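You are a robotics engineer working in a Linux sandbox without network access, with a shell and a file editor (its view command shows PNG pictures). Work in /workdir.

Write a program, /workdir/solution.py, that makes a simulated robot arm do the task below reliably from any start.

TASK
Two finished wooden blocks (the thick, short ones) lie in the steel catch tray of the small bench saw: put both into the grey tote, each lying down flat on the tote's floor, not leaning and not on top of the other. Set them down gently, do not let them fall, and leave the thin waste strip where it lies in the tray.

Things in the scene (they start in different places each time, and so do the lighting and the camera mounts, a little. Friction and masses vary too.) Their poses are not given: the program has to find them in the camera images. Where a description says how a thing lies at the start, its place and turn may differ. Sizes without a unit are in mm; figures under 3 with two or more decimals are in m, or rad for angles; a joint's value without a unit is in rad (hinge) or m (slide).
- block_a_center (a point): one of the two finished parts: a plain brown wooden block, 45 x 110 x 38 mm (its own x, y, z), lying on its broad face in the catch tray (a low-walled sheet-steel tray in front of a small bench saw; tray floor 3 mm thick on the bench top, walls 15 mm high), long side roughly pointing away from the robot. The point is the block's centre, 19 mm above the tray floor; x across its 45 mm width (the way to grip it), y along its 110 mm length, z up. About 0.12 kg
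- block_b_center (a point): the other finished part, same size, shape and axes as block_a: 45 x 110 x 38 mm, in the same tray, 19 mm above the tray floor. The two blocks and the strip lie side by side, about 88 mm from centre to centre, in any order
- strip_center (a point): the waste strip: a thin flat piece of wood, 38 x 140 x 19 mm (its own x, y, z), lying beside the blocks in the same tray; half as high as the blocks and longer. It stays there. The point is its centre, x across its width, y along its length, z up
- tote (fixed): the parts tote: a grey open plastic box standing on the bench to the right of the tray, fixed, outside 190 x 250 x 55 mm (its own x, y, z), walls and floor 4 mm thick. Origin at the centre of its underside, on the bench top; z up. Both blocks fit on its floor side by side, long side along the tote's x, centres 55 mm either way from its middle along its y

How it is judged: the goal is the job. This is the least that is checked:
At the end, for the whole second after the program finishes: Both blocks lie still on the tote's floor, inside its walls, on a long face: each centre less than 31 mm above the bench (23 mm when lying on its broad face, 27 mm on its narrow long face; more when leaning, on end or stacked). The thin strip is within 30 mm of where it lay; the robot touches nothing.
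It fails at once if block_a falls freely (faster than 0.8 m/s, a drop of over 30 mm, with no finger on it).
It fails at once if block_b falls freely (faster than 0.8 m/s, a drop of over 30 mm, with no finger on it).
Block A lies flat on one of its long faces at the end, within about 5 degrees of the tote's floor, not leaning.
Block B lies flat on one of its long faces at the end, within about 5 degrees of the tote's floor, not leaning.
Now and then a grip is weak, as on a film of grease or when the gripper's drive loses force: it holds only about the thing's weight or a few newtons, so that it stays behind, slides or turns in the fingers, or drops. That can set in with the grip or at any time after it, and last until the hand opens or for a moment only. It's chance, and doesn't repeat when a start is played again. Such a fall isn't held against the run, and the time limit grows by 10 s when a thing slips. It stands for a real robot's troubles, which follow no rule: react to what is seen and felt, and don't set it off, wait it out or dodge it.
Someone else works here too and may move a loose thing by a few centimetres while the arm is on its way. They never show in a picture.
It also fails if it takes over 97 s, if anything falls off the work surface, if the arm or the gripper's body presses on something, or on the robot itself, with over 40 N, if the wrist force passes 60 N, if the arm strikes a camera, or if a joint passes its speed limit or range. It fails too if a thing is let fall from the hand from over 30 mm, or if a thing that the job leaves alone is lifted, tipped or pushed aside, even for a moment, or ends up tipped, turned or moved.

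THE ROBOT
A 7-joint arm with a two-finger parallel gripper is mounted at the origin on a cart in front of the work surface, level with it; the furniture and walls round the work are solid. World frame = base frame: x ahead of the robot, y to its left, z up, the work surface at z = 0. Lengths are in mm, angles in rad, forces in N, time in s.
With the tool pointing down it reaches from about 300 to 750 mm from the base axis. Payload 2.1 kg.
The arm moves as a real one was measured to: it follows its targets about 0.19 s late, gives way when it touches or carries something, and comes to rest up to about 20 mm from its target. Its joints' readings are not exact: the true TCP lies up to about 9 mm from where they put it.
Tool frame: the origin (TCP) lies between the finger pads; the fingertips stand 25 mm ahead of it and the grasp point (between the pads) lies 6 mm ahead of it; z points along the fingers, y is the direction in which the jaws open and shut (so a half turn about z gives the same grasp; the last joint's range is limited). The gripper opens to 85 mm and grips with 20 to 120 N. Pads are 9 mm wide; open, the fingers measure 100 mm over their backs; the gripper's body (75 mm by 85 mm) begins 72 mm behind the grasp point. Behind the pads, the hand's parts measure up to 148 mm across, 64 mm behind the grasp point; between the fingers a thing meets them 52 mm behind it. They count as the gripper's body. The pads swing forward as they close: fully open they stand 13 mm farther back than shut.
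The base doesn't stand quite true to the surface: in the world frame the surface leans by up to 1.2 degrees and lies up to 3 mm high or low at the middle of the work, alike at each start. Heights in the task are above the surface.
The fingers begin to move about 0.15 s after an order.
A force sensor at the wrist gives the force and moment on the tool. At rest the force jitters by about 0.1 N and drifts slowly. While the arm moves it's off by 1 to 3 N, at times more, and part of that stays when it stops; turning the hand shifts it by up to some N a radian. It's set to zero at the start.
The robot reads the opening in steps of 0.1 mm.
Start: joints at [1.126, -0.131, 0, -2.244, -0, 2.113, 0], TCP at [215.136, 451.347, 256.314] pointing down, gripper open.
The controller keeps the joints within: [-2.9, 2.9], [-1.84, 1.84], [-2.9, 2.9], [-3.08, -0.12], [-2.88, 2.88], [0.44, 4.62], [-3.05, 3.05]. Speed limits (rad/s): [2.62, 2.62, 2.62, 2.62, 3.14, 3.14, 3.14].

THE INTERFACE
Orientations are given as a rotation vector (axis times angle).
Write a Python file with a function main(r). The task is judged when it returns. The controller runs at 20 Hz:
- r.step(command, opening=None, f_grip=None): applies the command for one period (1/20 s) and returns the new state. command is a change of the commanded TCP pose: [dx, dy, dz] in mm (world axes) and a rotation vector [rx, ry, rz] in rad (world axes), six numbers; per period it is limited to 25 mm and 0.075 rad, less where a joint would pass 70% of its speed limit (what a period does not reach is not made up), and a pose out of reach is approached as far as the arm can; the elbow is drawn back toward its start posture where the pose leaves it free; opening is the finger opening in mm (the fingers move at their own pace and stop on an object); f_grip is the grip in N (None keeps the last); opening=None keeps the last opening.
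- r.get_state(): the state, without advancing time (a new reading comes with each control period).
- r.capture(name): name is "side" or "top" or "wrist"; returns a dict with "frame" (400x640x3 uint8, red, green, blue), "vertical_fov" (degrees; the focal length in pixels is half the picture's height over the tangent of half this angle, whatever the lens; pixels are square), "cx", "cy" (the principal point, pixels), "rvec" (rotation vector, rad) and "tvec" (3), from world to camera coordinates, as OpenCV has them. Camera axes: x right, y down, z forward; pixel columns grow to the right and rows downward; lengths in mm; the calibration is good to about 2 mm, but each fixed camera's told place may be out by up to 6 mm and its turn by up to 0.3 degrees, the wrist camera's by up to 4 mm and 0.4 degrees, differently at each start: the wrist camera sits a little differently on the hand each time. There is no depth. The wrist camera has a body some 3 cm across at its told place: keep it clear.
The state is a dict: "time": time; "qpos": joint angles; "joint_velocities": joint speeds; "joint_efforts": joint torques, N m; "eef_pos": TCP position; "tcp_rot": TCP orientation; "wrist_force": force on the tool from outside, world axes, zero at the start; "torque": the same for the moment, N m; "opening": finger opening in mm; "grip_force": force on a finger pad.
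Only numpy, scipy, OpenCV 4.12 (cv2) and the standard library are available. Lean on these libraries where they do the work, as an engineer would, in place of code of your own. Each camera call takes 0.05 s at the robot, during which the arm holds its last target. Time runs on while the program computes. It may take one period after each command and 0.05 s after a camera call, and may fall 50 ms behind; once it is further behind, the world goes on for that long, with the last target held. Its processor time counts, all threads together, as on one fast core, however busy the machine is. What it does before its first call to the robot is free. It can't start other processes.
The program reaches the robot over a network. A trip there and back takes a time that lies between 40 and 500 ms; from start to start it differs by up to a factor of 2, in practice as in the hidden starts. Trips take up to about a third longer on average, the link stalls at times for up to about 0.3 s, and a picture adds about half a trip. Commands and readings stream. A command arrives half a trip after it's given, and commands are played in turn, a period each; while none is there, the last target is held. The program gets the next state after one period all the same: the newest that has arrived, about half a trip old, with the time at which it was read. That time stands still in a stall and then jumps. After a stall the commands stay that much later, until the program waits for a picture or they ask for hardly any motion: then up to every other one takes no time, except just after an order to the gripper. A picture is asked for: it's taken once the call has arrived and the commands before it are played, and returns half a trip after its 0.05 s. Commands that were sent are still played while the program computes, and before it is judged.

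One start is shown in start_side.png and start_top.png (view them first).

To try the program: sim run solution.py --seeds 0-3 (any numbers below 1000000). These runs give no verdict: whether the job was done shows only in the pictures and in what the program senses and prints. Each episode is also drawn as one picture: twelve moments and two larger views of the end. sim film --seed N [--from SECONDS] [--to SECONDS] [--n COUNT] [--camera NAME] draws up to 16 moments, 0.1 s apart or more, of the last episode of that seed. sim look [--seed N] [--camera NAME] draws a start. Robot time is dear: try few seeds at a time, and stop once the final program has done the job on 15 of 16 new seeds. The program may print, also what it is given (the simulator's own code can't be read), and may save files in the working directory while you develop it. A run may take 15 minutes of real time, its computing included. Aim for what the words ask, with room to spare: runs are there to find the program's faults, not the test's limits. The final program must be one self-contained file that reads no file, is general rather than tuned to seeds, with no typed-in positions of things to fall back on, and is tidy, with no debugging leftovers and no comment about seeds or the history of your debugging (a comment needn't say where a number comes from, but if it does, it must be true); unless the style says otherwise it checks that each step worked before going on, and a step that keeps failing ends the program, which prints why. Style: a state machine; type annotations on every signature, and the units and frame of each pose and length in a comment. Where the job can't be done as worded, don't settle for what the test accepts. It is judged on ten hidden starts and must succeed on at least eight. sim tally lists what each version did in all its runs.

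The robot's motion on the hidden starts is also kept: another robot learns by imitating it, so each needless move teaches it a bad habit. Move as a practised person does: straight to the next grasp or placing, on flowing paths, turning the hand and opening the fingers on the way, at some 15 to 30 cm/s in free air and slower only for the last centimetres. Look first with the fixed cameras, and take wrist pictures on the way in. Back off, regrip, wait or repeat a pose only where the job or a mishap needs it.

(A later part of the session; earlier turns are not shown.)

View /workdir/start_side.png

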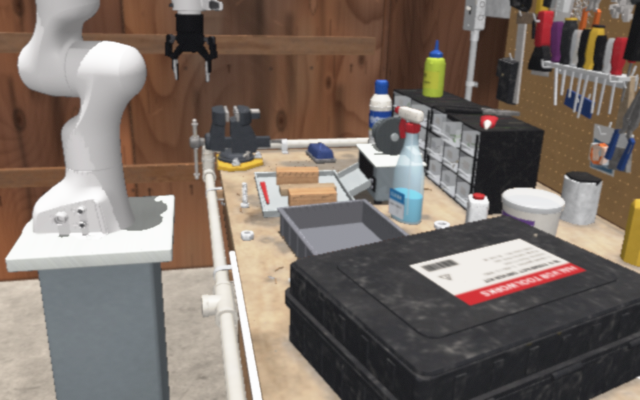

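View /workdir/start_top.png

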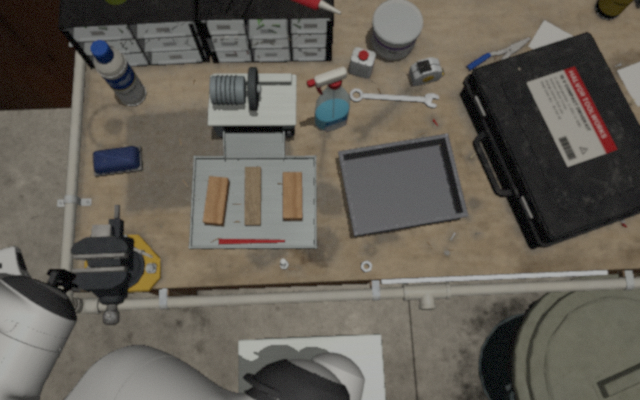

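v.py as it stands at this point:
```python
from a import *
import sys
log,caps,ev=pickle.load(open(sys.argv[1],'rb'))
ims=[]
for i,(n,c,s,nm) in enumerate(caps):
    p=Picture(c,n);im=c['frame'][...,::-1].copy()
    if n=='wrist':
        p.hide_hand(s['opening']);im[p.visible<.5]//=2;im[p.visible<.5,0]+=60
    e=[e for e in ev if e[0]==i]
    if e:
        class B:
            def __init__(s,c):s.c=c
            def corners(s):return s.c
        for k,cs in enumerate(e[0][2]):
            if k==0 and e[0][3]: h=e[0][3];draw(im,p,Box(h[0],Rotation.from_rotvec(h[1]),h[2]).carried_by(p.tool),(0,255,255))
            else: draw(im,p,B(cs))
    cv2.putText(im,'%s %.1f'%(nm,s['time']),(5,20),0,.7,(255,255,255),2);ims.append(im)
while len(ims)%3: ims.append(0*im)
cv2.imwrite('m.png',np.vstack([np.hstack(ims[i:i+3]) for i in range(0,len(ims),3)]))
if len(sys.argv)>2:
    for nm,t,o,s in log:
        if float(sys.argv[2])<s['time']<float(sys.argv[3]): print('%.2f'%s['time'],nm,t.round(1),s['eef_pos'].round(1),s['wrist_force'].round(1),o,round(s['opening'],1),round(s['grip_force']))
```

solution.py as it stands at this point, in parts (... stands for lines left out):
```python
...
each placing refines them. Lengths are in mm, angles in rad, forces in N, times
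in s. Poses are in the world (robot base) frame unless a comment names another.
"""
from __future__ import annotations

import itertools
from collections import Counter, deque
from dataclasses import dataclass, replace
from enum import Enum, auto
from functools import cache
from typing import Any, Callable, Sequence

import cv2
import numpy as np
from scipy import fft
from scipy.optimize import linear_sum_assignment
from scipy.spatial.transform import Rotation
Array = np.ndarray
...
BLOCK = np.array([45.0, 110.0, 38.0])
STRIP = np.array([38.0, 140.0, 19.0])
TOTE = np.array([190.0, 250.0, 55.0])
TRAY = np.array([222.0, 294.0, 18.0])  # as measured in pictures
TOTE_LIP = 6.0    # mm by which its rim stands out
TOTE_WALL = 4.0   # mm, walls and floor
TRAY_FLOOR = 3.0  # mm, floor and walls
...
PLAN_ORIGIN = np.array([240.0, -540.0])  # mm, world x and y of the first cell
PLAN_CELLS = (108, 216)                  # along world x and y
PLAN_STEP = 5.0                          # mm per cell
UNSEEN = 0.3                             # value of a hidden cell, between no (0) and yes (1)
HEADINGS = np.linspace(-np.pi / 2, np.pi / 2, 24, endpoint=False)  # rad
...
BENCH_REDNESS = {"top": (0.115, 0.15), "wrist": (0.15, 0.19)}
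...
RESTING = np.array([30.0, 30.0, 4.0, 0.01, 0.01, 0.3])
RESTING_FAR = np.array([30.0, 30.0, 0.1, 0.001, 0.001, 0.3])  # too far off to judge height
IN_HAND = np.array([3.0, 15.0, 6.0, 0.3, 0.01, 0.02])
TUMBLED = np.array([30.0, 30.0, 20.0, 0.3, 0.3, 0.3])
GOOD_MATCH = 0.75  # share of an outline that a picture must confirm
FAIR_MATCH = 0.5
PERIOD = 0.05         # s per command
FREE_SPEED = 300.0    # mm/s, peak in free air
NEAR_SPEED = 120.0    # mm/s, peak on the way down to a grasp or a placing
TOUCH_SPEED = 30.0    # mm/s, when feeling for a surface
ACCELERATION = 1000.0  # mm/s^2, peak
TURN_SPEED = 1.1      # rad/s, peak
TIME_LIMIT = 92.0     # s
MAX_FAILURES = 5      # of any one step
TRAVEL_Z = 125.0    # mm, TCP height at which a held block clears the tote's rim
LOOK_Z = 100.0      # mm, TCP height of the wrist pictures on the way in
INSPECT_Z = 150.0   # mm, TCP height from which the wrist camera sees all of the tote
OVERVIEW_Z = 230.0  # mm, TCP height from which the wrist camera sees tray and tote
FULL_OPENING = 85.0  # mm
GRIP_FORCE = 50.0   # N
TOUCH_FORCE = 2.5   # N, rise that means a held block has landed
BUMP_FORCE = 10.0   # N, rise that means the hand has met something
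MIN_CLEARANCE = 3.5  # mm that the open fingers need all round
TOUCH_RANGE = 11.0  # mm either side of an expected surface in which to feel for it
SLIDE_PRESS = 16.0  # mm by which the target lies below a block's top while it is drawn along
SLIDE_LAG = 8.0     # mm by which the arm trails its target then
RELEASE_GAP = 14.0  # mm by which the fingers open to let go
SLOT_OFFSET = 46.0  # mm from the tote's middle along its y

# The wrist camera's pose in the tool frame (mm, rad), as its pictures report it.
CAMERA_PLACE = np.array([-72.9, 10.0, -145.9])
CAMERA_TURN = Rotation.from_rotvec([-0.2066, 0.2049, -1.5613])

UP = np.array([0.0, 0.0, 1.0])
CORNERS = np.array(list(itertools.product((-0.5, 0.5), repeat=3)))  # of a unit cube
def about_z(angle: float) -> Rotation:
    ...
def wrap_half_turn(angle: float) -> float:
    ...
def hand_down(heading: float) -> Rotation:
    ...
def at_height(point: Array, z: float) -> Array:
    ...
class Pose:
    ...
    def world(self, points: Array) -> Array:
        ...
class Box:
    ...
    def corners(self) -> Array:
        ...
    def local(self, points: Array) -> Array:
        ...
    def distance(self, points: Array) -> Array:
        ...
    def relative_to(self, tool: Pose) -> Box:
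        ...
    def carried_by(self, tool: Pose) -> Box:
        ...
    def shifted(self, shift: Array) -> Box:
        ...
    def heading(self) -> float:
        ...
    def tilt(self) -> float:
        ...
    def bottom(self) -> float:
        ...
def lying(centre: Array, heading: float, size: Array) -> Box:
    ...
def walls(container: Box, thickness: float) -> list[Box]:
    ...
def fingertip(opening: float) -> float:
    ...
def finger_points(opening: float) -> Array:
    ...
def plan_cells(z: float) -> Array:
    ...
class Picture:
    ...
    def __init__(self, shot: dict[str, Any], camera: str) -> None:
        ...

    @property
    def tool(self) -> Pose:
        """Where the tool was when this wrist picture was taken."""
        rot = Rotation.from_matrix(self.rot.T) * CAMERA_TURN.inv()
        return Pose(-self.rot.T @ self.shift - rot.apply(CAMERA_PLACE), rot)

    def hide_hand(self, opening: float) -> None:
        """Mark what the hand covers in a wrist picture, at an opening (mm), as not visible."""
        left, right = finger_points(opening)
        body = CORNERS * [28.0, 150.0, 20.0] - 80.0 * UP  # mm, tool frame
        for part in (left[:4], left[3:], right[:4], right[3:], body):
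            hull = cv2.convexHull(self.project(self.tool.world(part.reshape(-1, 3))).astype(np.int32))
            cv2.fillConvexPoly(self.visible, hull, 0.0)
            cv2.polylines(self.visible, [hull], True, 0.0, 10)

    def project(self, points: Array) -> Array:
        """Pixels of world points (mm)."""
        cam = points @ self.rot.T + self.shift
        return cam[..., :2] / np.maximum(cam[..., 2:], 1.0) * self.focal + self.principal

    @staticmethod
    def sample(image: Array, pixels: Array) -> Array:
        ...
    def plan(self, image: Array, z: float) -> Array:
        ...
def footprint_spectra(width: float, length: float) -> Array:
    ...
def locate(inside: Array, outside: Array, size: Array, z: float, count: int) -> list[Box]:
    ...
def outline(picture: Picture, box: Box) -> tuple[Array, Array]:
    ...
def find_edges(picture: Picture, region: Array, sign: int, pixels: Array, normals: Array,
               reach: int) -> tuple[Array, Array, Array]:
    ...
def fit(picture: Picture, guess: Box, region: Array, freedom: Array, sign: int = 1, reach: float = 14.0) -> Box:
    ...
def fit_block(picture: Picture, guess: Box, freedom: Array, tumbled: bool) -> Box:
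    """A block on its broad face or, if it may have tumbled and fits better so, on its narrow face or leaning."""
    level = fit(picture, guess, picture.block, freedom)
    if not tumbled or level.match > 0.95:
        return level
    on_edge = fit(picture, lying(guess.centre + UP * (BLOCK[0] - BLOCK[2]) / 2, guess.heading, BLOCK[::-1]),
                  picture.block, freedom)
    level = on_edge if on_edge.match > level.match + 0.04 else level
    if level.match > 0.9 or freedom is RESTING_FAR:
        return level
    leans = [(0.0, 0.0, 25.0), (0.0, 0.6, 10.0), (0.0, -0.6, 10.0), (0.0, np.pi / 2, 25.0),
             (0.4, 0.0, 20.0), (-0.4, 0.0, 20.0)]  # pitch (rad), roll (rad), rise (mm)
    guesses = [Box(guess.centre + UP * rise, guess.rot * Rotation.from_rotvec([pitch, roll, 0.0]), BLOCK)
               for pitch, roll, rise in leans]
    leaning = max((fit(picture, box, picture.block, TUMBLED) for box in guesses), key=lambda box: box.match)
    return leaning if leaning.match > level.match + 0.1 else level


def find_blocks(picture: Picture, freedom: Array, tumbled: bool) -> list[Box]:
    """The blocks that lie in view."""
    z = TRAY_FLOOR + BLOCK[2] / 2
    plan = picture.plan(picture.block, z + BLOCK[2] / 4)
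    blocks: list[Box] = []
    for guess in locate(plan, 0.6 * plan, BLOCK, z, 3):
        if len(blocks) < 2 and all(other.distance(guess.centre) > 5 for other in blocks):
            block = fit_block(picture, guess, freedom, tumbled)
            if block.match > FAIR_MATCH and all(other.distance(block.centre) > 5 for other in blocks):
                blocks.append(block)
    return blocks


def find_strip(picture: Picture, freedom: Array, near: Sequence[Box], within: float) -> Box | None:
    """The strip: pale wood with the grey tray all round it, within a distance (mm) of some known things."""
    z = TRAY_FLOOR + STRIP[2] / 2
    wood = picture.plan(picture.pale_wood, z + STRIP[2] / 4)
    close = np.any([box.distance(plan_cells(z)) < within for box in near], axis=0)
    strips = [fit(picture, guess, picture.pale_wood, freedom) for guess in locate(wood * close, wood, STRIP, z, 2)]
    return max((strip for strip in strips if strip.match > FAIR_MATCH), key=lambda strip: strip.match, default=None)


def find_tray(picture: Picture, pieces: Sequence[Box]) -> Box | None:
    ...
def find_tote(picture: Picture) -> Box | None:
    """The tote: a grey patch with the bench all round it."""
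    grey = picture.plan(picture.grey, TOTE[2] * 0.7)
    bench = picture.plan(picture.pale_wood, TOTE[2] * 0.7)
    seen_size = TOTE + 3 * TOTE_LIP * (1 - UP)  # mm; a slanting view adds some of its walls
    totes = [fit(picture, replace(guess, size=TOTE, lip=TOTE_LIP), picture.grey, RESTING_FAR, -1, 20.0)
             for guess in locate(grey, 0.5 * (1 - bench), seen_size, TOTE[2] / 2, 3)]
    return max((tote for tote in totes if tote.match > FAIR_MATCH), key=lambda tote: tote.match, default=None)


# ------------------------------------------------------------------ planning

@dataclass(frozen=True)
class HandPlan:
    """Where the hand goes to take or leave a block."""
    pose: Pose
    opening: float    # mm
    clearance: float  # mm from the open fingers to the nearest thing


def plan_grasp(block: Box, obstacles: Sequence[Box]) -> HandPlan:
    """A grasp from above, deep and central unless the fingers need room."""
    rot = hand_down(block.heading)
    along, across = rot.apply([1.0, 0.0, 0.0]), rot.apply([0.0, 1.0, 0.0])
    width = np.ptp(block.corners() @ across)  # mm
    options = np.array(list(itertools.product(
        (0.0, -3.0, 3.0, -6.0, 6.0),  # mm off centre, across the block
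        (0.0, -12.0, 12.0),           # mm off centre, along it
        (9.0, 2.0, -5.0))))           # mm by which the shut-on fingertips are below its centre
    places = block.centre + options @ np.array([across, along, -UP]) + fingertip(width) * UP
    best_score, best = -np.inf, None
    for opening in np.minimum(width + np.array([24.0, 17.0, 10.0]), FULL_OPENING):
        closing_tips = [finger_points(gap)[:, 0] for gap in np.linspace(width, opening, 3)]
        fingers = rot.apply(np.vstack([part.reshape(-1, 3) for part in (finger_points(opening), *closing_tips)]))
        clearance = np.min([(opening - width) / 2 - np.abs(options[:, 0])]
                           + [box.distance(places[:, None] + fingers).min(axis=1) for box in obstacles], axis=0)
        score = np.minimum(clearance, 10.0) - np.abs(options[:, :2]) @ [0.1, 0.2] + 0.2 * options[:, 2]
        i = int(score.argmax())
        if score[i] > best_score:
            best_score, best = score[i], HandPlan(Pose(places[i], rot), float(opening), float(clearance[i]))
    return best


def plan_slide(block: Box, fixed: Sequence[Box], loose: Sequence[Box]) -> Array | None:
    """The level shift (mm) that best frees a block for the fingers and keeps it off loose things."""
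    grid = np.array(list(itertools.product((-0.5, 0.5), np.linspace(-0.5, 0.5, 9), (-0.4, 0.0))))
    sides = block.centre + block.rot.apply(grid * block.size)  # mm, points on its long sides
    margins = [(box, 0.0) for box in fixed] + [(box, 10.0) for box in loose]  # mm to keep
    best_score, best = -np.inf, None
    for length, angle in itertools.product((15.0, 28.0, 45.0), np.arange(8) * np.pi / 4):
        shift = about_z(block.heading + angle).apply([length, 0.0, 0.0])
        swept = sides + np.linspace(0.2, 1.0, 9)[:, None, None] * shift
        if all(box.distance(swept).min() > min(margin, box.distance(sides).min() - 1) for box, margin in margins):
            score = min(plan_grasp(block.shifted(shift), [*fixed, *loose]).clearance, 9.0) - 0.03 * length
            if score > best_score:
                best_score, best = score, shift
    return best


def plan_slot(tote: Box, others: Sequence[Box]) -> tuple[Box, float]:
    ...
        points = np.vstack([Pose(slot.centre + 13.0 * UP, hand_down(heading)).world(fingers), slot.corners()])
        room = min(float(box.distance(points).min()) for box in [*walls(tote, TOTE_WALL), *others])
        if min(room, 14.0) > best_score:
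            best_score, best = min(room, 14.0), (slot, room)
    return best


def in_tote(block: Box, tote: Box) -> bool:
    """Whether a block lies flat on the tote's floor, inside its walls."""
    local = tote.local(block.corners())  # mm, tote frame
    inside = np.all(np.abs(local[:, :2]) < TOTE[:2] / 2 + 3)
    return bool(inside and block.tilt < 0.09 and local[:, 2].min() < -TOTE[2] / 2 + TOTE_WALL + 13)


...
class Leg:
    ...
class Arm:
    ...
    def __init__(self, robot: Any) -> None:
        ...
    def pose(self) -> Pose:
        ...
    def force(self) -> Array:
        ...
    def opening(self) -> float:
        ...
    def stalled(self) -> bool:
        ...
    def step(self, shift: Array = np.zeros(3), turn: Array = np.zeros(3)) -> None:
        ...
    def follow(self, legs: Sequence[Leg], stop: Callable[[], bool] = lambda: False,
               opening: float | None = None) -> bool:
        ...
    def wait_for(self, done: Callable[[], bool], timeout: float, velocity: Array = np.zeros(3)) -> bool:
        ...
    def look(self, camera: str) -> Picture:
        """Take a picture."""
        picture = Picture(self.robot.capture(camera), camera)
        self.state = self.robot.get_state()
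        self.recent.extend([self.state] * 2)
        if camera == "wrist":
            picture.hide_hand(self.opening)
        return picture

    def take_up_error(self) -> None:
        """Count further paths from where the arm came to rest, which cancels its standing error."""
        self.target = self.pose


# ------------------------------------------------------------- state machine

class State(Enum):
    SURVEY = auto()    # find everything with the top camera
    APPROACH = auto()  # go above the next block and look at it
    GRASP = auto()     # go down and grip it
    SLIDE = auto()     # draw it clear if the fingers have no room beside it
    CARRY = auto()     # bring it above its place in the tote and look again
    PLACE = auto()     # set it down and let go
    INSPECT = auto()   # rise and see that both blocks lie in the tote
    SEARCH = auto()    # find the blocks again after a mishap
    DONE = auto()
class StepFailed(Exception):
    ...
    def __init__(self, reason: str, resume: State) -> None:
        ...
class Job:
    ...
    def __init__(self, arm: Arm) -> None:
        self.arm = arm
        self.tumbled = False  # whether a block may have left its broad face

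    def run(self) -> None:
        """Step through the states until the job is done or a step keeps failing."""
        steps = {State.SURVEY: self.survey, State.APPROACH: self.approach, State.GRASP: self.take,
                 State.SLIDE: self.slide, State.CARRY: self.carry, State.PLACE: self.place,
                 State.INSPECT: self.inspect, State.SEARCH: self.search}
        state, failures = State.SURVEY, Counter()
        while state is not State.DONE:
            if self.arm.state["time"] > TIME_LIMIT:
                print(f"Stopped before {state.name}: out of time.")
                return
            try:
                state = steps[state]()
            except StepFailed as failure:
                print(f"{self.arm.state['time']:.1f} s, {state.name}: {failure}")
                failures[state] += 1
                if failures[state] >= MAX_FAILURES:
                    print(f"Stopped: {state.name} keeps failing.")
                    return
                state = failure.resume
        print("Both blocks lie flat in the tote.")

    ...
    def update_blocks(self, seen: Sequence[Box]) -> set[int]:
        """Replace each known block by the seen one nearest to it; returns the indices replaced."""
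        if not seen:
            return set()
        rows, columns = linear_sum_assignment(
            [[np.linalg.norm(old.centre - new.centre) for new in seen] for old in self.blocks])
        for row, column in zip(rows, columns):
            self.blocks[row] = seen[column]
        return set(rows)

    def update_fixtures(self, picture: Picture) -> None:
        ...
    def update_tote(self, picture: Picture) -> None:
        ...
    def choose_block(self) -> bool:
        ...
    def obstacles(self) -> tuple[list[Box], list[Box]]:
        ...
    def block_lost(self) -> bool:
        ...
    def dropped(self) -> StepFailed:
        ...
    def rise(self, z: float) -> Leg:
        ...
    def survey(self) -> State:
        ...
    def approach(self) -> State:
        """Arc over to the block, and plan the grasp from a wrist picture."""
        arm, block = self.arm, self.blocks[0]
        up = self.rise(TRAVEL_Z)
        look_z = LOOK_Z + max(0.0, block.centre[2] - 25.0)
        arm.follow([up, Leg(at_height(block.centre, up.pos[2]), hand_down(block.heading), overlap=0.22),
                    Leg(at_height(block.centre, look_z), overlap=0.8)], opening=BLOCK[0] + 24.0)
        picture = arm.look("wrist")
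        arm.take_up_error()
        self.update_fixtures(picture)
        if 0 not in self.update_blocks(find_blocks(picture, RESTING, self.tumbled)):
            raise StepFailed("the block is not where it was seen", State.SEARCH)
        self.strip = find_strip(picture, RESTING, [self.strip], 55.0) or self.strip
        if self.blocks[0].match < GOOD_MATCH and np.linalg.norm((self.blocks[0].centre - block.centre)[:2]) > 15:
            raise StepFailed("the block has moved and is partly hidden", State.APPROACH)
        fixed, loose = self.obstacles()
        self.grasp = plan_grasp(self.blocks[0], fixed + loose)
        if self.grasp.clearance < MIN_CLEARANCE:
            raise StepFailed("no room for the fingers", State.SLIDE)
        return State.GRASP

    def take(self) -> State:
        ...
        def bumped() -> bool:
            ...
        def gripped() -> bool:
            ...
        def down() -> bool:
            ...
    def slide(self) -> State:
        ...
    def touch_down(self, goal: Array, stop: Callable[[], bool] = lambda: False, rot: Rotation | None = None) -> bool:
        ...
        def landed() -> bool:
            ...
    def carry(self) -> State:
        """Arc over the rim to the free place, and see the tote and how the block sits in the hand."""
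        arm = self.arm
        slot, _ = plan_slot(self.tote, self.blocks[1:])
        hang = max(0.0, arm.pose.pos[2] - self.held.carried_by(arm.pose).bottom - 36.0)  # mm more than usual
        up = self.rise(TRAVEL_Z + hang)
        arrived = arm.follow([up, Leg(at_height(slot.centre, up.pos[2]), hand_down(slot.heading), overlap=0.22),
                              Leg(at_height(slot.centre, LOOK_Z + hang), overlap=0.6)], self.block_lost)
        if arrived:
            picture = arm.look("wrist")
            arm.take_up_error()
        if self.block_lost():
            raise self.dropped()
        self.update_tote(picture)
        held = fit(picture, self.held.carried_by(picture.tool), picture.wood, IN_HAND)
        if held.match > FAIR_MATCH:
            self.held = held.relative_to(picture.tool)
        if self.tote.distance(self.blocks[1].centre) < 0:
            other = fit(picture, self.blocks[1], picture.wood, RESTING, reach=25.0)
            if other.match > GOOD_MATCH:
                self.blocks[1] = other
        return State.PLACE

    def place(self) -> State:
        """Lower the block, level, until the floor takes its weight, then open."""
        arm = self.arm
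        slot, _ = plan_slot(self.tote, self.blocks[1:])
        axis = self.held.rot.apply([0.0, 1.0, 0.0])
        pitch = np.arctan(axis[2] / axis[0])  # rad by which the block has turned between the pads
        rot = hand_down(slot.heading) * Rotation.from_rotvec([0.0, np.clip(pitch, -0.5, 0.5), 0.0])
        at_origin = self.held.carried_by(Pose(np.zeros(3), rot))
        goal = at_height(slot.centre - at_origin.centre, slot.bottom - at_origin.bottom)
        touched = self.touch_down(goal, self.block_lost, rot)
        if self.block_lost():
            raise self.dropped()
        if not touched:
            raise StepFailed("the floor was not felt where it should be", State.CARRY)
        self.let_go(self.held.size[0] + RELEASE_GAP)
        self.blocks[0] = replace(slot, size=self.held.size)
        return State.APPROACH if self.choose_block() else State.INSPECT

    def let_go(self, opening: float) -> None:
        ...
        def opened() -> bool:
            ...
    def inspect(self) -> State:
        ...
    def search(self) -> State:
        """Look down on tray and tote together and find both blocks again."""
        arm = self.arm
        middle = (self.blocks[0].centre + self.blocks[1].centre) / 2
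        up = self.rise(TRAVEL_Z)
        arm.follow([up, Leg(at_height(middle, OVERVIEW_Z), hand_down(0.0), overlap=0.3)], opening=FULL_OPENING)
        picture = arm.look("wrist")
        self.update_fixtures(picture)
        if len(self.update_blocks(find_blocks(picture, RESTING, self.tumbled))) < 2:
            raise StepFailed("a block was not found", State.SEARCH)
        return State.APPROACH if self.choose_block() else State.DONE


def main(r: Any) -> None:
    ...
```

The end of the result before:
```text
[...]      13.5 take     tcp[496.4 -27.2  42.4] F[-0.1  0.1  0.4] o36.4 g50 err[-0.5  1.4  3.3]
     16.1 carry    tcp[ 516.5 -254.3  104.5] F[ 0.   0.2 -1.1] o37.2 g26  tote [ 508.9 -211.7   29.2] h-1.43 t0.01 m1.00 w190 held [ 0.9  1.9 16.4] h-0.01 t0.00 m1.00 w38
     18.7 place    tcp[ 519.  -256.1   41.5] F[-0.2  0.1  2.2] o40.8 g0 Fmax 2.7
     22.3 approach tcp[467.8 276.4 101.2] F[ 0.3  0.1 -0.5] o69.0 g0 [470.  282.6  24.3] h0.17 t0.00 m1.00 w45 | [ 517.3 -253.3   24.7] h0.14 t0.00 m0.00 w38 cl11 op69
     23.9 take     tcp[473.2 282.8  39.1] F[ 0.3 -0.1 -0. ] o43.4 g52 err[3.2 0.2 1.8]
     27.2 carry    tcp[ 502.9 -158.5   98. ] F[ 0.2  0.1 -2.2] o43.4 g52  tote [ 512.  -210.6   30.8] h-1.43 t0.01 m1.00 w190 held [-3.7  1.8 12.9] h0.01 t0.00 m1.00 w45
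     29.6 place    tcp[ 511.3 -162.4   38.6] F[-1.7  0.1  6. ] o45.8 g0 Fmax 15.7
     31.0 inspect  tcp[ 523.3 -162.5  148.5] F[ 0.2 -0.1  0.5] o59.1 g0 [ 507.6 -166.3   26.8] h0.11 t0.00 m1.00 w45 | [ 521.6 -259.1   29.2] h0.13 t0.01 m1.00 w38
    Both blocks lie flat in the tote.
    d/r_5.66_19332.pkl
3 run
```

```bash
cd /workdir; python3 - <<'E'
s=open('solution.py').read()
def rep(a,b):
    global s
    assert a in s,a
    s=s.replace(a,b)
def cut(a,b,new):
    global s
    i=s.index(a);j=s.index(b,i);s=s[:i]+new+s[j:]
cut('    def hide_hand','    def project','''    def without(self, *parts: Array) -> Picture:
        """The picture with convex things, each given by world points (mm), marked as not visible."""
        result = copy(self)
        result.visible = self.visible.copy()
        for part in parts:
            hull = cv2.convexHull(self.project(part.reshape(-1, 3)).astype(np.int32))
            cv2.fillConvexPoly(result.visible, hull, 0.0)
            cv2.polylines(result.visible, [hull], True, 0.0, 10)
        return result

    def without_hand(self, opening: float) -> Picture:
        """A wrist picture with what the hand covers at an opening (mm) marked as not visible."""
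        left, right = finger_points(opening)
        body = CORNERS * [28.0, 150.0, 20.0] - 80.0 * UP  # mm, tool frame
        return self.without(*map(self.tool.world, (left[:4], left[3:], right[:4], right[3:], body)))

''')
rep('from dataclasses','from copy import copy\nfrom dataclasses')
rep('''        if camera == "wrist":
            picture.hide_hand(self.opening)
        return picture
''','''        return picture.without_hand(self.opening) if camera == "wrist" else picture
''')
rep(' or freedom is RESTING_FAR:',':')
cut('    blocks: list[Box] = []\n    for guess in locate(plan','def find_strip','''    found: list[tuple[Box, Box]] = []  # first guess and fit
    for guess in locate(plan, 0.6 * plan, BLOCK, z, 3):
        if len(found) < 2:
            block = fit(picture, guess, picture.block, freedom)
            if block.match > 0.2 and all(other.distance(block.centre) > 5 for _, other in found):
                found.append((guess, block))
    blocks = []
    for guess, block in found:
        if block.match < 0.95:  # it may have tumbled, or its outline may merge with the other's
            others = [other.corners() for _, other in found if other is not block]
            block = fit_block(picture.without(*others), guess, freedom, tumbled)
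        blocks.append(block)
    return [block for block in blocks if block.match > FAIR_MATCH]


def fit_held(picture: Picture, held: Box) -> Box:
    """How a gripped block (tool frame) now sits in the hand; it may have slid, or turned between the pads."""
    best = replace(held, match=FAIR_MATCH)
    for pitch in (0.0, 0.4, -0.4, 0.8, -0.8):  # rad
        guess = replace(held, rot=Rotation.from_rotvec([0.0, pitch, 0.0]) * held.rot).carried_by(picture.tool)
        seen = fit(picture, guess, picture.wood, IN_HAND)
        if seen.match > best.match + 0.05:
            best = seen.relative_to(picture.tool)
        if best.match > 0.8:
            break
    return best


''')
cut('        held = fit(picture, self.held','        return State.PLACE','''        self.held = fit_held(picture, self.held)
        if in_tote(self.blocks[1], self.tote):
            rest = picture.without(self.held.carried_by(picture.tool).corners())
            other = fit(rest, self.blocks[1], rest.wood, RESTING, reach=20.0)
            for seen in [other] if other.match > GOOD_MATCH else find_blocks(rest, RESTING, self.tumbled):
                if seen.match > GOOD_MATCH and in_tote(seen, self.tote):
                    self.blocks[1] = seen
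''')
rep('np.clip(pitch, -0.5, 0.5)','np.clip(pitch, -MAX_HAND_TILT, MAX_HAND_TILT)')
rep('RELEASE_GAP =','MAX_HAND_TILT = 0.4  # rad, to level a block that has turned between the pads\nRELEASE_GAP =')
rep('''        """Count further paths from where the arm came to rest, which cancels its standing error."""
        self.target = self.pose
''','''        """Count further paths from where the arm came to rest, which cancels its standing error.

        The last few millimetres of height are still settling after a descent and are left out.
        """
        pose = self.pose
        self.target = Pose(pose.pos + UP * np.clip(self.target.pos[2] - pose.pos[2], -5.0, 5.0), pose.rot)
''')
rep('''            self.blocks[row] = seen[column]
        return set(rows)''','''            if row == 0 or seen[column].match > 0.85 or self.blocks[row].distance(seen[column].centre) > 10:
                self.blocks[row] = seen[column]
        return set(rows)''')
rep('''"""Replace each known block by the seen one nearest to it; returns the indices replaced."""''','''"""Pair the known blocks with the seen ones and update them; returns the indices of those seen.

        A poor view of the block that is not being worked on only confirms that it is still there.
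        """''')
rep('''        up = self.rise(TRAVEL_Z)
        look_z = LOOK_Z + max(0.0, block.centre[2] - 25.0)
''','''        look_z = LOOK_Z + max(0.0, block.centre[2] - 25.0)
        up = self.rise(TRAVEL_Z if np.linalg.norm((block.centre - arm.target.pos)[:2]) > 50 else look_z)
''')
cut('        middle = (self','\n\ndef main','''        views = [(self.blocks[0].centre + self.blocks[1].centre) / 2, self.tote.centre, self.tray.centre]
        view = at_height(views[self.failures[State.SEARCH] % len(views)], OVERVIEW_Z)
        arm.follow([self.rise(TRAVEL_Z), Leg(view, hand_down(0.0), overlap=0.3)], opening=FULL_OPENING)
        picture = arm.look("wrist")
        self.update_fixtures(picture)
        seen = self.update_blocks(find_blocks(picture, RESTING, self.tumbled))
        if 0 not in seen:
            raise StepFailed("the block was not found", State.SEARCH)
        if self.choose_block():
            return State.APPROACH
        if len(seen) < 2:
            self.blocks.reverse() if self.blocks[0].match else None
        return State.DONE
''')
cut('        if 0 not in seen:','\n\ndef main','''        missing = [block for i, block in enumerate(self.blocks) if i not in seen]
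        if 0 in seen and self.choose_block():
            return State.APPROACH
        if missing:
            self.blocks.sort(key=lambda block: block is not missing[0])
            raise StepFailed("a block was not found", State.SEARCH)
        return State.DONE
''')
rep('state, failures = State.SURVEY, Counter()','state = State.SURVEY')
rep('''                failures[state] += 1
                if failures[state]''','''                self.failures[state] += 1
                if self.failures[state]''')
rep('''        self.tumbled = False ''','''        self.failures: Counter[State] = Counter()
        self.tumbled = False ''')
cut('    best_score, best = -np.inf, None\n    for opening in','def plan_slide','''    scored = []
    for opening in np.minimum(width + np.array([GRASP_GAP, 17.0, 10.0]), FULL_OPENING):
        closing_tips = [finger_points(gap)[:, 0] for gap in np.linspace(width, opening, 3)]
        fingers = rot.apply(np.vstack([part.reshape(-1, 3) for part in (finger_points(opening), *closing_tips)]))
        clearance = np.min([(opening - width) / 2 - np.abs(options[:, 0])]
                           + [box.distance(places[:, None] + fingers).min(axis=1) for box in obstacles], axis=0)
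        score = np.minimum(clearance, 10.0) - np.abs(options[:, :2]) @ [0.1, 0.2] + 0.2 * options[:, 2]
        i = score.argmax()
        scored.append((score[i], HandPlan(Pose(places[i], rot), float(opening), float(clearance[i]))))
    return max(scored, key=lambda entry: entry[0])[1]


''')
cut('    best_score, best = -np.inf, None\n    for offset in','def in_tote','''    obstacles = [*walls(tote, TOTE_WALL), *others]
    slots = []
    for offset, side in itertools.product(SLOT_OFFSETS, (-1, 1)):
        slot = lying(at_height(tote.centre + side * offset * leftward, z), heading, BLOCK)
        points = np.vstack([Pose(slot.centre + 13.0 * UP, hand_down(heading)).world(fingers), slot.corners()])
        slots.append((slot, min(float(box.distance(points).min()) for box in obstacles)))
    return max(slots, key=lambda entry: min(entry[1], 14.0))


''')
rep('SLOT_OFFSET = 46.0  # mm from the tote\'s middle along its y','SLOT_OFFSETS = (46.0, 55.0, 64.0, 72.0)  # mm from the tote\'s middle along its y, best first')
rep('RELEASE_GAP =','GRASP_GAP = 24.0  # mm by which the open fingers are wider than a block\nRELEASE_GAP =')
rep('opening=BLOCK[0] + 24.0','opening=BLOCK[0] + GRASP_GAP')
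s=s.replace('HandPlan','Grasp').replace('Where the hand goes to take or leave a block.','Where the hand goes to take a block.')
open('solution.py','w').write(s)
E
sed -i "s/p.hide_hand(s\['opening'\])/p=p.without_hand(s['opening'])/" v.py
cat > turn.py <<'E'
_d={'k':0,'g':0}
_pg=plan_grasp
def plan_grasp(b,o):
    g=_pg(b,o);_d['g']+=1
    if _d['g']>2: return g
    return replace(g,pose=Pose(g.pose.pos+g.pose.rot.apply([18 if _d['g']==1 else -18,0,0]),g.pose.rot))
_sv=Job.survey
def sv(self):
    r=_sv(self);rng=np.random.default_rng(int(self.tote.centre[0]*100))
    a=rng.uniform(0,6.28,2);self.blocks=[b.shifted(35*np.array([np.cos(x),np.sin(x),0])) for b,x in zip(self.blocks,a)];return r
Job.survey=sv
def hook(s,c,o):
    if s.name!='carry': _d['k']=0;return c,o
    _d['k']+=1
    if 22<_d['k']<30: return c,44.75
    return c,o
E
python3 mk.py turn.py; sim run dbg.py --seeds 40-42 | grep -v drawn
```

```text
seed 40: ran (23.9 s, 0.22 s of it while the program computed)
  peaks (forces smoothed over 0.04 s; joint_speed as a share of its limit): {'wrist_N': 9.89, 'joint_speed': 0.26}
  printed:
      0.2 survey   tcp[214.8 450.6 253.9] F[-0.   0.1  0.1] o85.4 g0 [388.5  45.8  22. ] h-0.25 t0.00 m0.91 w45 | [477.7 260.7  22. ] h-0.27 t0.00 m0.97 w45 tote [ 425.7 -259.9   27.5] h1.52 t0.00 m1.00 w190
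      3.3 approach tcp[383.8  43.8  99.8] F[ 0.4 -0.5 -0.8] o69.0 g0 [436.   62.3  17.6] h-0.23 t0.00 m1.00 w45 | [473.3 237.5  19.6] h-0.27 t0.00 m1.00 w45 cl12 op69
      5.4 take     tcp[453.   59.3  31.5] F[ 0.1 -0.1  0.6] o43.7 g51 err[-0.5  1.   0.9]
      8.2 carry    tcp[ 431.9 -295.9   99.3] F[ 0.1 -0.4 -1.8] o43.7 g51  tote [ 438.5 -264.5   23.8] h1.54 t0.01 m1.00 w190 held [-20.    3.1   9.8] h0.00 t0.03 m1.00 w45
     10.3 place    tcp[ 462.4 -307.4   31.2] F[0.2 0.1 2.8] o49.6 g0 Fmax 8.0
     13.7 approach tcp[473.2 233.2 102. ] F[ 0.   0.1 -0.6] o69.0 g0 [476.2 233.6  19.8] h-0.28 t0.00 m1.00 w45 | [ 441.1 -313.    19.3] h-0.03 t0.00 m0.00 w45 cl11 op69
     15.4 take     tcp[463.7 238.8  32.3] F[-0.3  1.3  0.8] o43.7 g52 err[ 4.8  0.3 -0.5]
     18.6 carry    tcp[ 443.4 -217.8   99.8] F[-0.3  0.  -2.1] o43.7 g51  tote [ 441.5 -265.    25.1] h1.54 t0.02 m0.98 w190 held [12.1  2.9  9.9] h-0.02 t0.01 m0.99 w45
     20.9 place    tcp[ 436.3 -216.2   30.7] F[-2.   0.4  8.9] o49.7 g0 Fmax 9.9
     22.4 inspect  tcp[ 444.9 -216.9  147.8] F[ 0.3 -0.4 -0.4] o59.1 g0 [ 448.5 -222.2   23. ] h-0.02 t0.00 m1.00 w45 | [ 446.3 -312.4   20.2] h-0.05 t0.00 m1.00 w45
    Both blocks lie flat in the tote.
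    d/r_-44.46_19546.pkl
seed 41: ran (26.0 s, 0.28 s of it while the program computed)
  peaks (forces smoothed over 0.04 s; joint_speed as a share of its limit): {'wrist_N': 9.98, 'joint_speed': 0.22}
  printed:
      0.5 survey   tcp[214.8 450.7 253.9] F[-0. -0. -0.] o85.4 g0 [527.9  94.5  22. ] h0.14 t0.00 m0.84 w45 | [512.4 189.7  22. ] h0.12 t0.00 m1.00 w45 tote [ 427.8 -286.    27.5] h-1.54 t0.00 m0.98 w190
      4.1 approach tcp[521.8  90.9  94.6] F[ 0.1 -0.  -0.5] o69.0 g0 [517.8  64.3  27. ] h0.15 t0.00 m1.00 w45 | [505.1 155.9  24.6] h0.13 t0.00 m1.00 w45 cl9 op69
      6.0 take     tcp[536.5  69.   39.9] F[ 0.4 -0.   0.1] o43.6 g45 err[ 0.9  2.1 -0.1]
      9.3 carry    tcp[ 434.6 -326.    96.3] F[ 0.5 -0.3 -2.1] o43.3 g53  tote [ 434.8 -295.2   30.4] h-1.52 t0.01 m0.99 w190 held [-22.5   1.   13.5] h-0.02 t0.05 m0.99 w45
     12.0 place    tcp[ 461.5 -339.    41. ] F[-2.3 -0.3  6.2] o50.5 g0 Fmax 9.2
     15.5 approach tcp[505.3 150.8  98.9] F[ 0.2 -0.3 -0.3] o69.0 g0 [507.2 154.8  27.4] h0.13 t0.00 m1.00 w45 | [ 438.2 -341.2   25.9] h0.05 t0.00 m0.00 w45 cl12 op69
     17.3 take     tcp[493.8 152.1  41.2] F[-0.1 -0.1  0. ] o43.3 g52 err[ 4.5 -0.5  0.9]
     20.6 carry    tcp[ 433.1 -245.7   96.9] F[ 0.  -0.1 -1.4] o43.2 g53  tote [ 437.6 -295.1   32.2] h-1.52 t0.02 m0.90 w190 held [13.6  0.5 14.4] h-0.00 t0.04 m0.93 w45
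     23.0 place    tcp[ 425.6 -250.6   40.8] F[-0.9 -0.   3.6] o45.6 g0 Fmax 9.0
     24.5 inspect  tcp[ 434.9 -252.5  149.2] F[-0.1 -0.1  0.8] o59.1 g0 [ 439.6 -252.    28.7] h0.04 t0.00 m1.00 w45 | [ 444.  -341.3   26.6] h0.05 t0.00 m1.00 w45
    Both blocks lie flat in the tote.
    d/r_-1.60_19554.pkl
seed 42: ran (23.91 s, 0.31 s of it while the program computed)
  peaks (forces smoothed over 0.04 s; joint_speed as a share of its limit): {'wrist_N': 9.98, 'joint_speed': 0.29}
  printed:
      0.3 survey   tcp[214.8 450.7 254. ] F[ 0. -0.  0.] o85.4 g0 [508.8  -2.2  22. ] h0.02 t0.00 m1.00 w45 | [456.2  92.   22. ] h-0.13 t0.00 m1.00 w45 tote [ 403.7 -238.9   27.5] h-1.49 t0.00 m1.00 w190
      4.0 approach tcp[502.6  -4.3  96.7] F[-0.3 -0.  -0.9] o69.0 g0 [480.6  13.2  23.9] h0.03 t0.00 m1.00 w45 | [488.4 109.6  18.5] h-0.13 t0.00 m0.94 w45 cl10 op69
      5.7 take     tcp[499.1  15.2  35.8] F[ 0.2 -0.1 -0.2] o44.6 g14 err[ 0.5  1.5 -1. ]
      8.7 carry    tcp[ 407.4 -278.9   98. ] F[-0.1  0.4 -1.3] o43.2 g56  tote [ 406.7 -243.9   27.5] h-1.46 t0.01 m1.00 w190 held [-18.    2.2  16.1] h-0.01 t0.13 m1.00 w45
     11.0 place    tcp[ 436.1 -284.4   37.1] F[ 0.2 -0.4  0.5] o56.6 g0 Fmax 9.8
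     14.1 approach tcp[488.9 105.8  98. ] F[ 0.2 -0.5 -0.1] o69.0 g0 [492.1 106.3  23.7] h-0.14 t0.00 m1.00 w45 | [ 413.3 -289.    23. ] h0.11 t0.00 m0.00 w45 cl12 op69
     15.7 take     tcp[476.9 108.2  35.7] F[ 0.3 -0.2  0.5] o43.6 g49 err[ 2.6 -0.6 -1. ]
     18.5 carry    tcp[ 406.  -197.1  102.2] F[ 0.3 -0.6 -1.7] o43.5 g53  tote [ 409.7 -243.4   29. ] h-1.46 t0.01 m1.00 w190 held [15.2  1.7 12.1] h-0.03 t0.00 m0.90 w45
     20.9 place    tcp[ 390.6 -196.2   34.6] F[-0.2 -0.3  1.9] o51.9 g0 Fmax 8.4
     22.5 inspect  tcp[ 400.3 -197.3  148.9] F[ 0.3 -0.1  0.5] o59.1 g0 [ 405.3 -198.8   25.4] h0.12 t0.00 m1.00 w45 | [ 420.7 -290.2   21.9] h0.11 t0.00 m1.00 w45
    Both blocks lie flat in the tote.
    d/r_-39.26_19541.pkl
3 run
```

```bash
cd /workdir; sed -i 's/\[18 if/[26 if/; s/else -18/else -30/; s/44.75/44.93/; s/22<_d\[.k.\]<30/20<_d["k"]<29/' turn.py; python3 mk.py turn.py; sim run dbg.py --seeds 42-43 | tee o.txt| grep -v drawn; python3 v.py $(grep -o 'd/r_.*pkl' o.txt | head -1)
```

View /workdir/m.png

```text
seed 42: ran (23.6 s, 0.27 s of it while the program computed)
  peaks (forces smoothed over 0.04 s; joint_speed as a share of its limit): {'wrist_N': 9.27, 'joint_speed': 0.39}
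  printed:
      0.3 survey   tcp[214.8 450.7 254. ] F[ 0. -0.  0.] o85.4 g0 [508.8  -2.2  22. ] h0.02 t0.00 m1.00 w45 | [456.2  92.   22. ] h-0.13 t0.00 m1.00 w45 tote [ 403.7 -238.9   27.5] h-1.49 t0.00 m1.00 w190
      4.0 approach tcp[502.6  -4.3  96.7] F[-0.3 -0.  -0.9] o69.0 g0 [480.6  13.2  23.9] h0.03 t0.00 m1.00 w45 | [488.4 109.6  18.5] h-0.13 t0.00 m0.94 w45 cl10 op69
      5.8 take     tcp[507.1  15.4  35.7] F[-0.  -0.2 -0.2] o44.6 g15 err[ 0.6  1.5 -1.1]
      8.7 carry    tcp[ 407.7 -278.6   97.6] F[ 0.1  0.  -0.9] o43.4 g52  tote [ 406.7 -243.9   27.5] h-1.46 t0.01 m1.00 w190 held [-17.    2.4  29.1] h-0.00 t0.65 m1.00 w45
     10.7 place    tcp[ 445.7 -284.1   59.1] F[1.  0.4 6.2] o45.8 g0 Fmax 6.3
     13.5 approach tcp[492.7 106.2 102.2] F[-0.1 -0.3 -0. ] o69.0 g0 [491.9 106.1  23.7] h-0.14 t0.00 m1.00 w45 | [ 413.3 -289.2   23. ] h0.11 t0.00 m0.00 w45 cl12 op69
     15.3 take     tcp[461.4 109.1  36.6] F[0.4 0.1 0. ] o43.6 g51 err[-0.9 -1.2 -0.1]
     18.1 carry    tcp[ 399.4 -196.1   98.4] F[ 0.9 -0.3 -2. ] o43.6 g53  tote [ 409.7 -243.3   29. ] h-1.46 t0.01 m1.00 w190 held [32.3  1.7 13.7] h-0.03 t0.00 m0.62 w45
     20.7 place    tcp[ 376.4 -199.7   35. ] F[-0.2 -0.3  1.7] o50.7 g0 Fmax 7.5
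     22.1 inspect  tcp[ 385.5 -200.7  147.2] F[-0.1 -0.1  0.6] o59.1 g0 [ 406.9 -198.6   25.5] h0.17 t0.00 m1.00 w45 | [ 427.  -289.1   21.4] h0.11 t0.00 m1.00 w45
    Both blocks lie flat in the tote.
    d/r_-39.26_19664.pkl
seed 43: ran (23.81 s, 0.2 s of it while the program computed)
  peaks (forces smoothed over 0.04 s; joint_speed as a share of its limit): {'wrist_N': 12.5, 'joint_speed': 0.25}
  printed:
      0.3 survey   tcp[214.8 450.6 253.9] F[0.1 0.  0.1] o85.4 g0 [526.7  14.1  22. ] h0.01 t0.00 m1.00 w45 | [531.  168.3  22. ] h-0.19 t0.00 m1.00 w45 tote [ 446.4 -219.5   27.5] h1.50 t0.00 m1.00 w190
      4.0 approach tcp[518.7  11.9  95.3] F[-0.1 -0.2 -0.4] o69.0 g0 [495.4  13.2  23.6] h0.03 t0.00 m1.00 w45 | [507.6 189.   23.6] h-0.18 t0.00 m0.93 w45 cl12 op69
      5.6 take     tcp[523.9  15.4  34.9] F[-0.2 -0.1  0.3] o44.5 g19 err[ 2.5  1.5 -1.8]
      8.3 carry    tcp[ 449.4 -267.4   97. ] F[-0.2  0.1 -0.9] o43.3 g56  tote [ 445.9 -229.2   28.2] h1.52 t0.01 m0.99 w190 held [-27.9   0.7  16.1] h0.00 t0.17 m1.00 w45
     10.5 place    tcp[ 477.  -275.1   38.3] F[-3.1  1.7 11.1] o45.7 g0 Fmax 12.6
     13.7 approach tcp[505.8 185.1 100.2] F[-0.5 -1.   0. ] o69.0 g0 [511.3 188.2  25.2] h-0.18 t0.00 m1.00 w45 | [ 446.3 -274.4   23.7] h-0.05 t0.00 m0.00 w45 cl12 op69
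     15.4 take     tcp[486.1 192.3  36.7] F[ 0.1 -0.2  0.1] o43.7 g48 err[ 4.3 -1.4 -1.4]
     18.3 carry    tcp[ 451.8 -181.4  100.5] F[-0.3 -0.7 -1.1] o43.5 g53  tote [ 448.9 -228.9   29.6] h1.52 t0.01 m0.99 w190 held [25.5  0.2 11.2] h-0.02 t0.01 m0.74 w45
     20.8 place    tcp[ 430.2 -180.9   34.8] F[-2.9  0.5  9.9] o56.9 g0 Fmax 10.3
     22.4 inspect  tcp[ 439.9 -181.5  148.9] F[ 0.2 -0.1 -0.1] o59.1 g0 [ 455.4 -184.5   26.8] h-0.04 t0.00 m1.00 w45 | [ 450.8 -275.    23.5] h-0.06 t0.00 m1.00 w45
    Both blocks lie flat in the tote.
    d/r_34.85_19671.pkl
2 run
```

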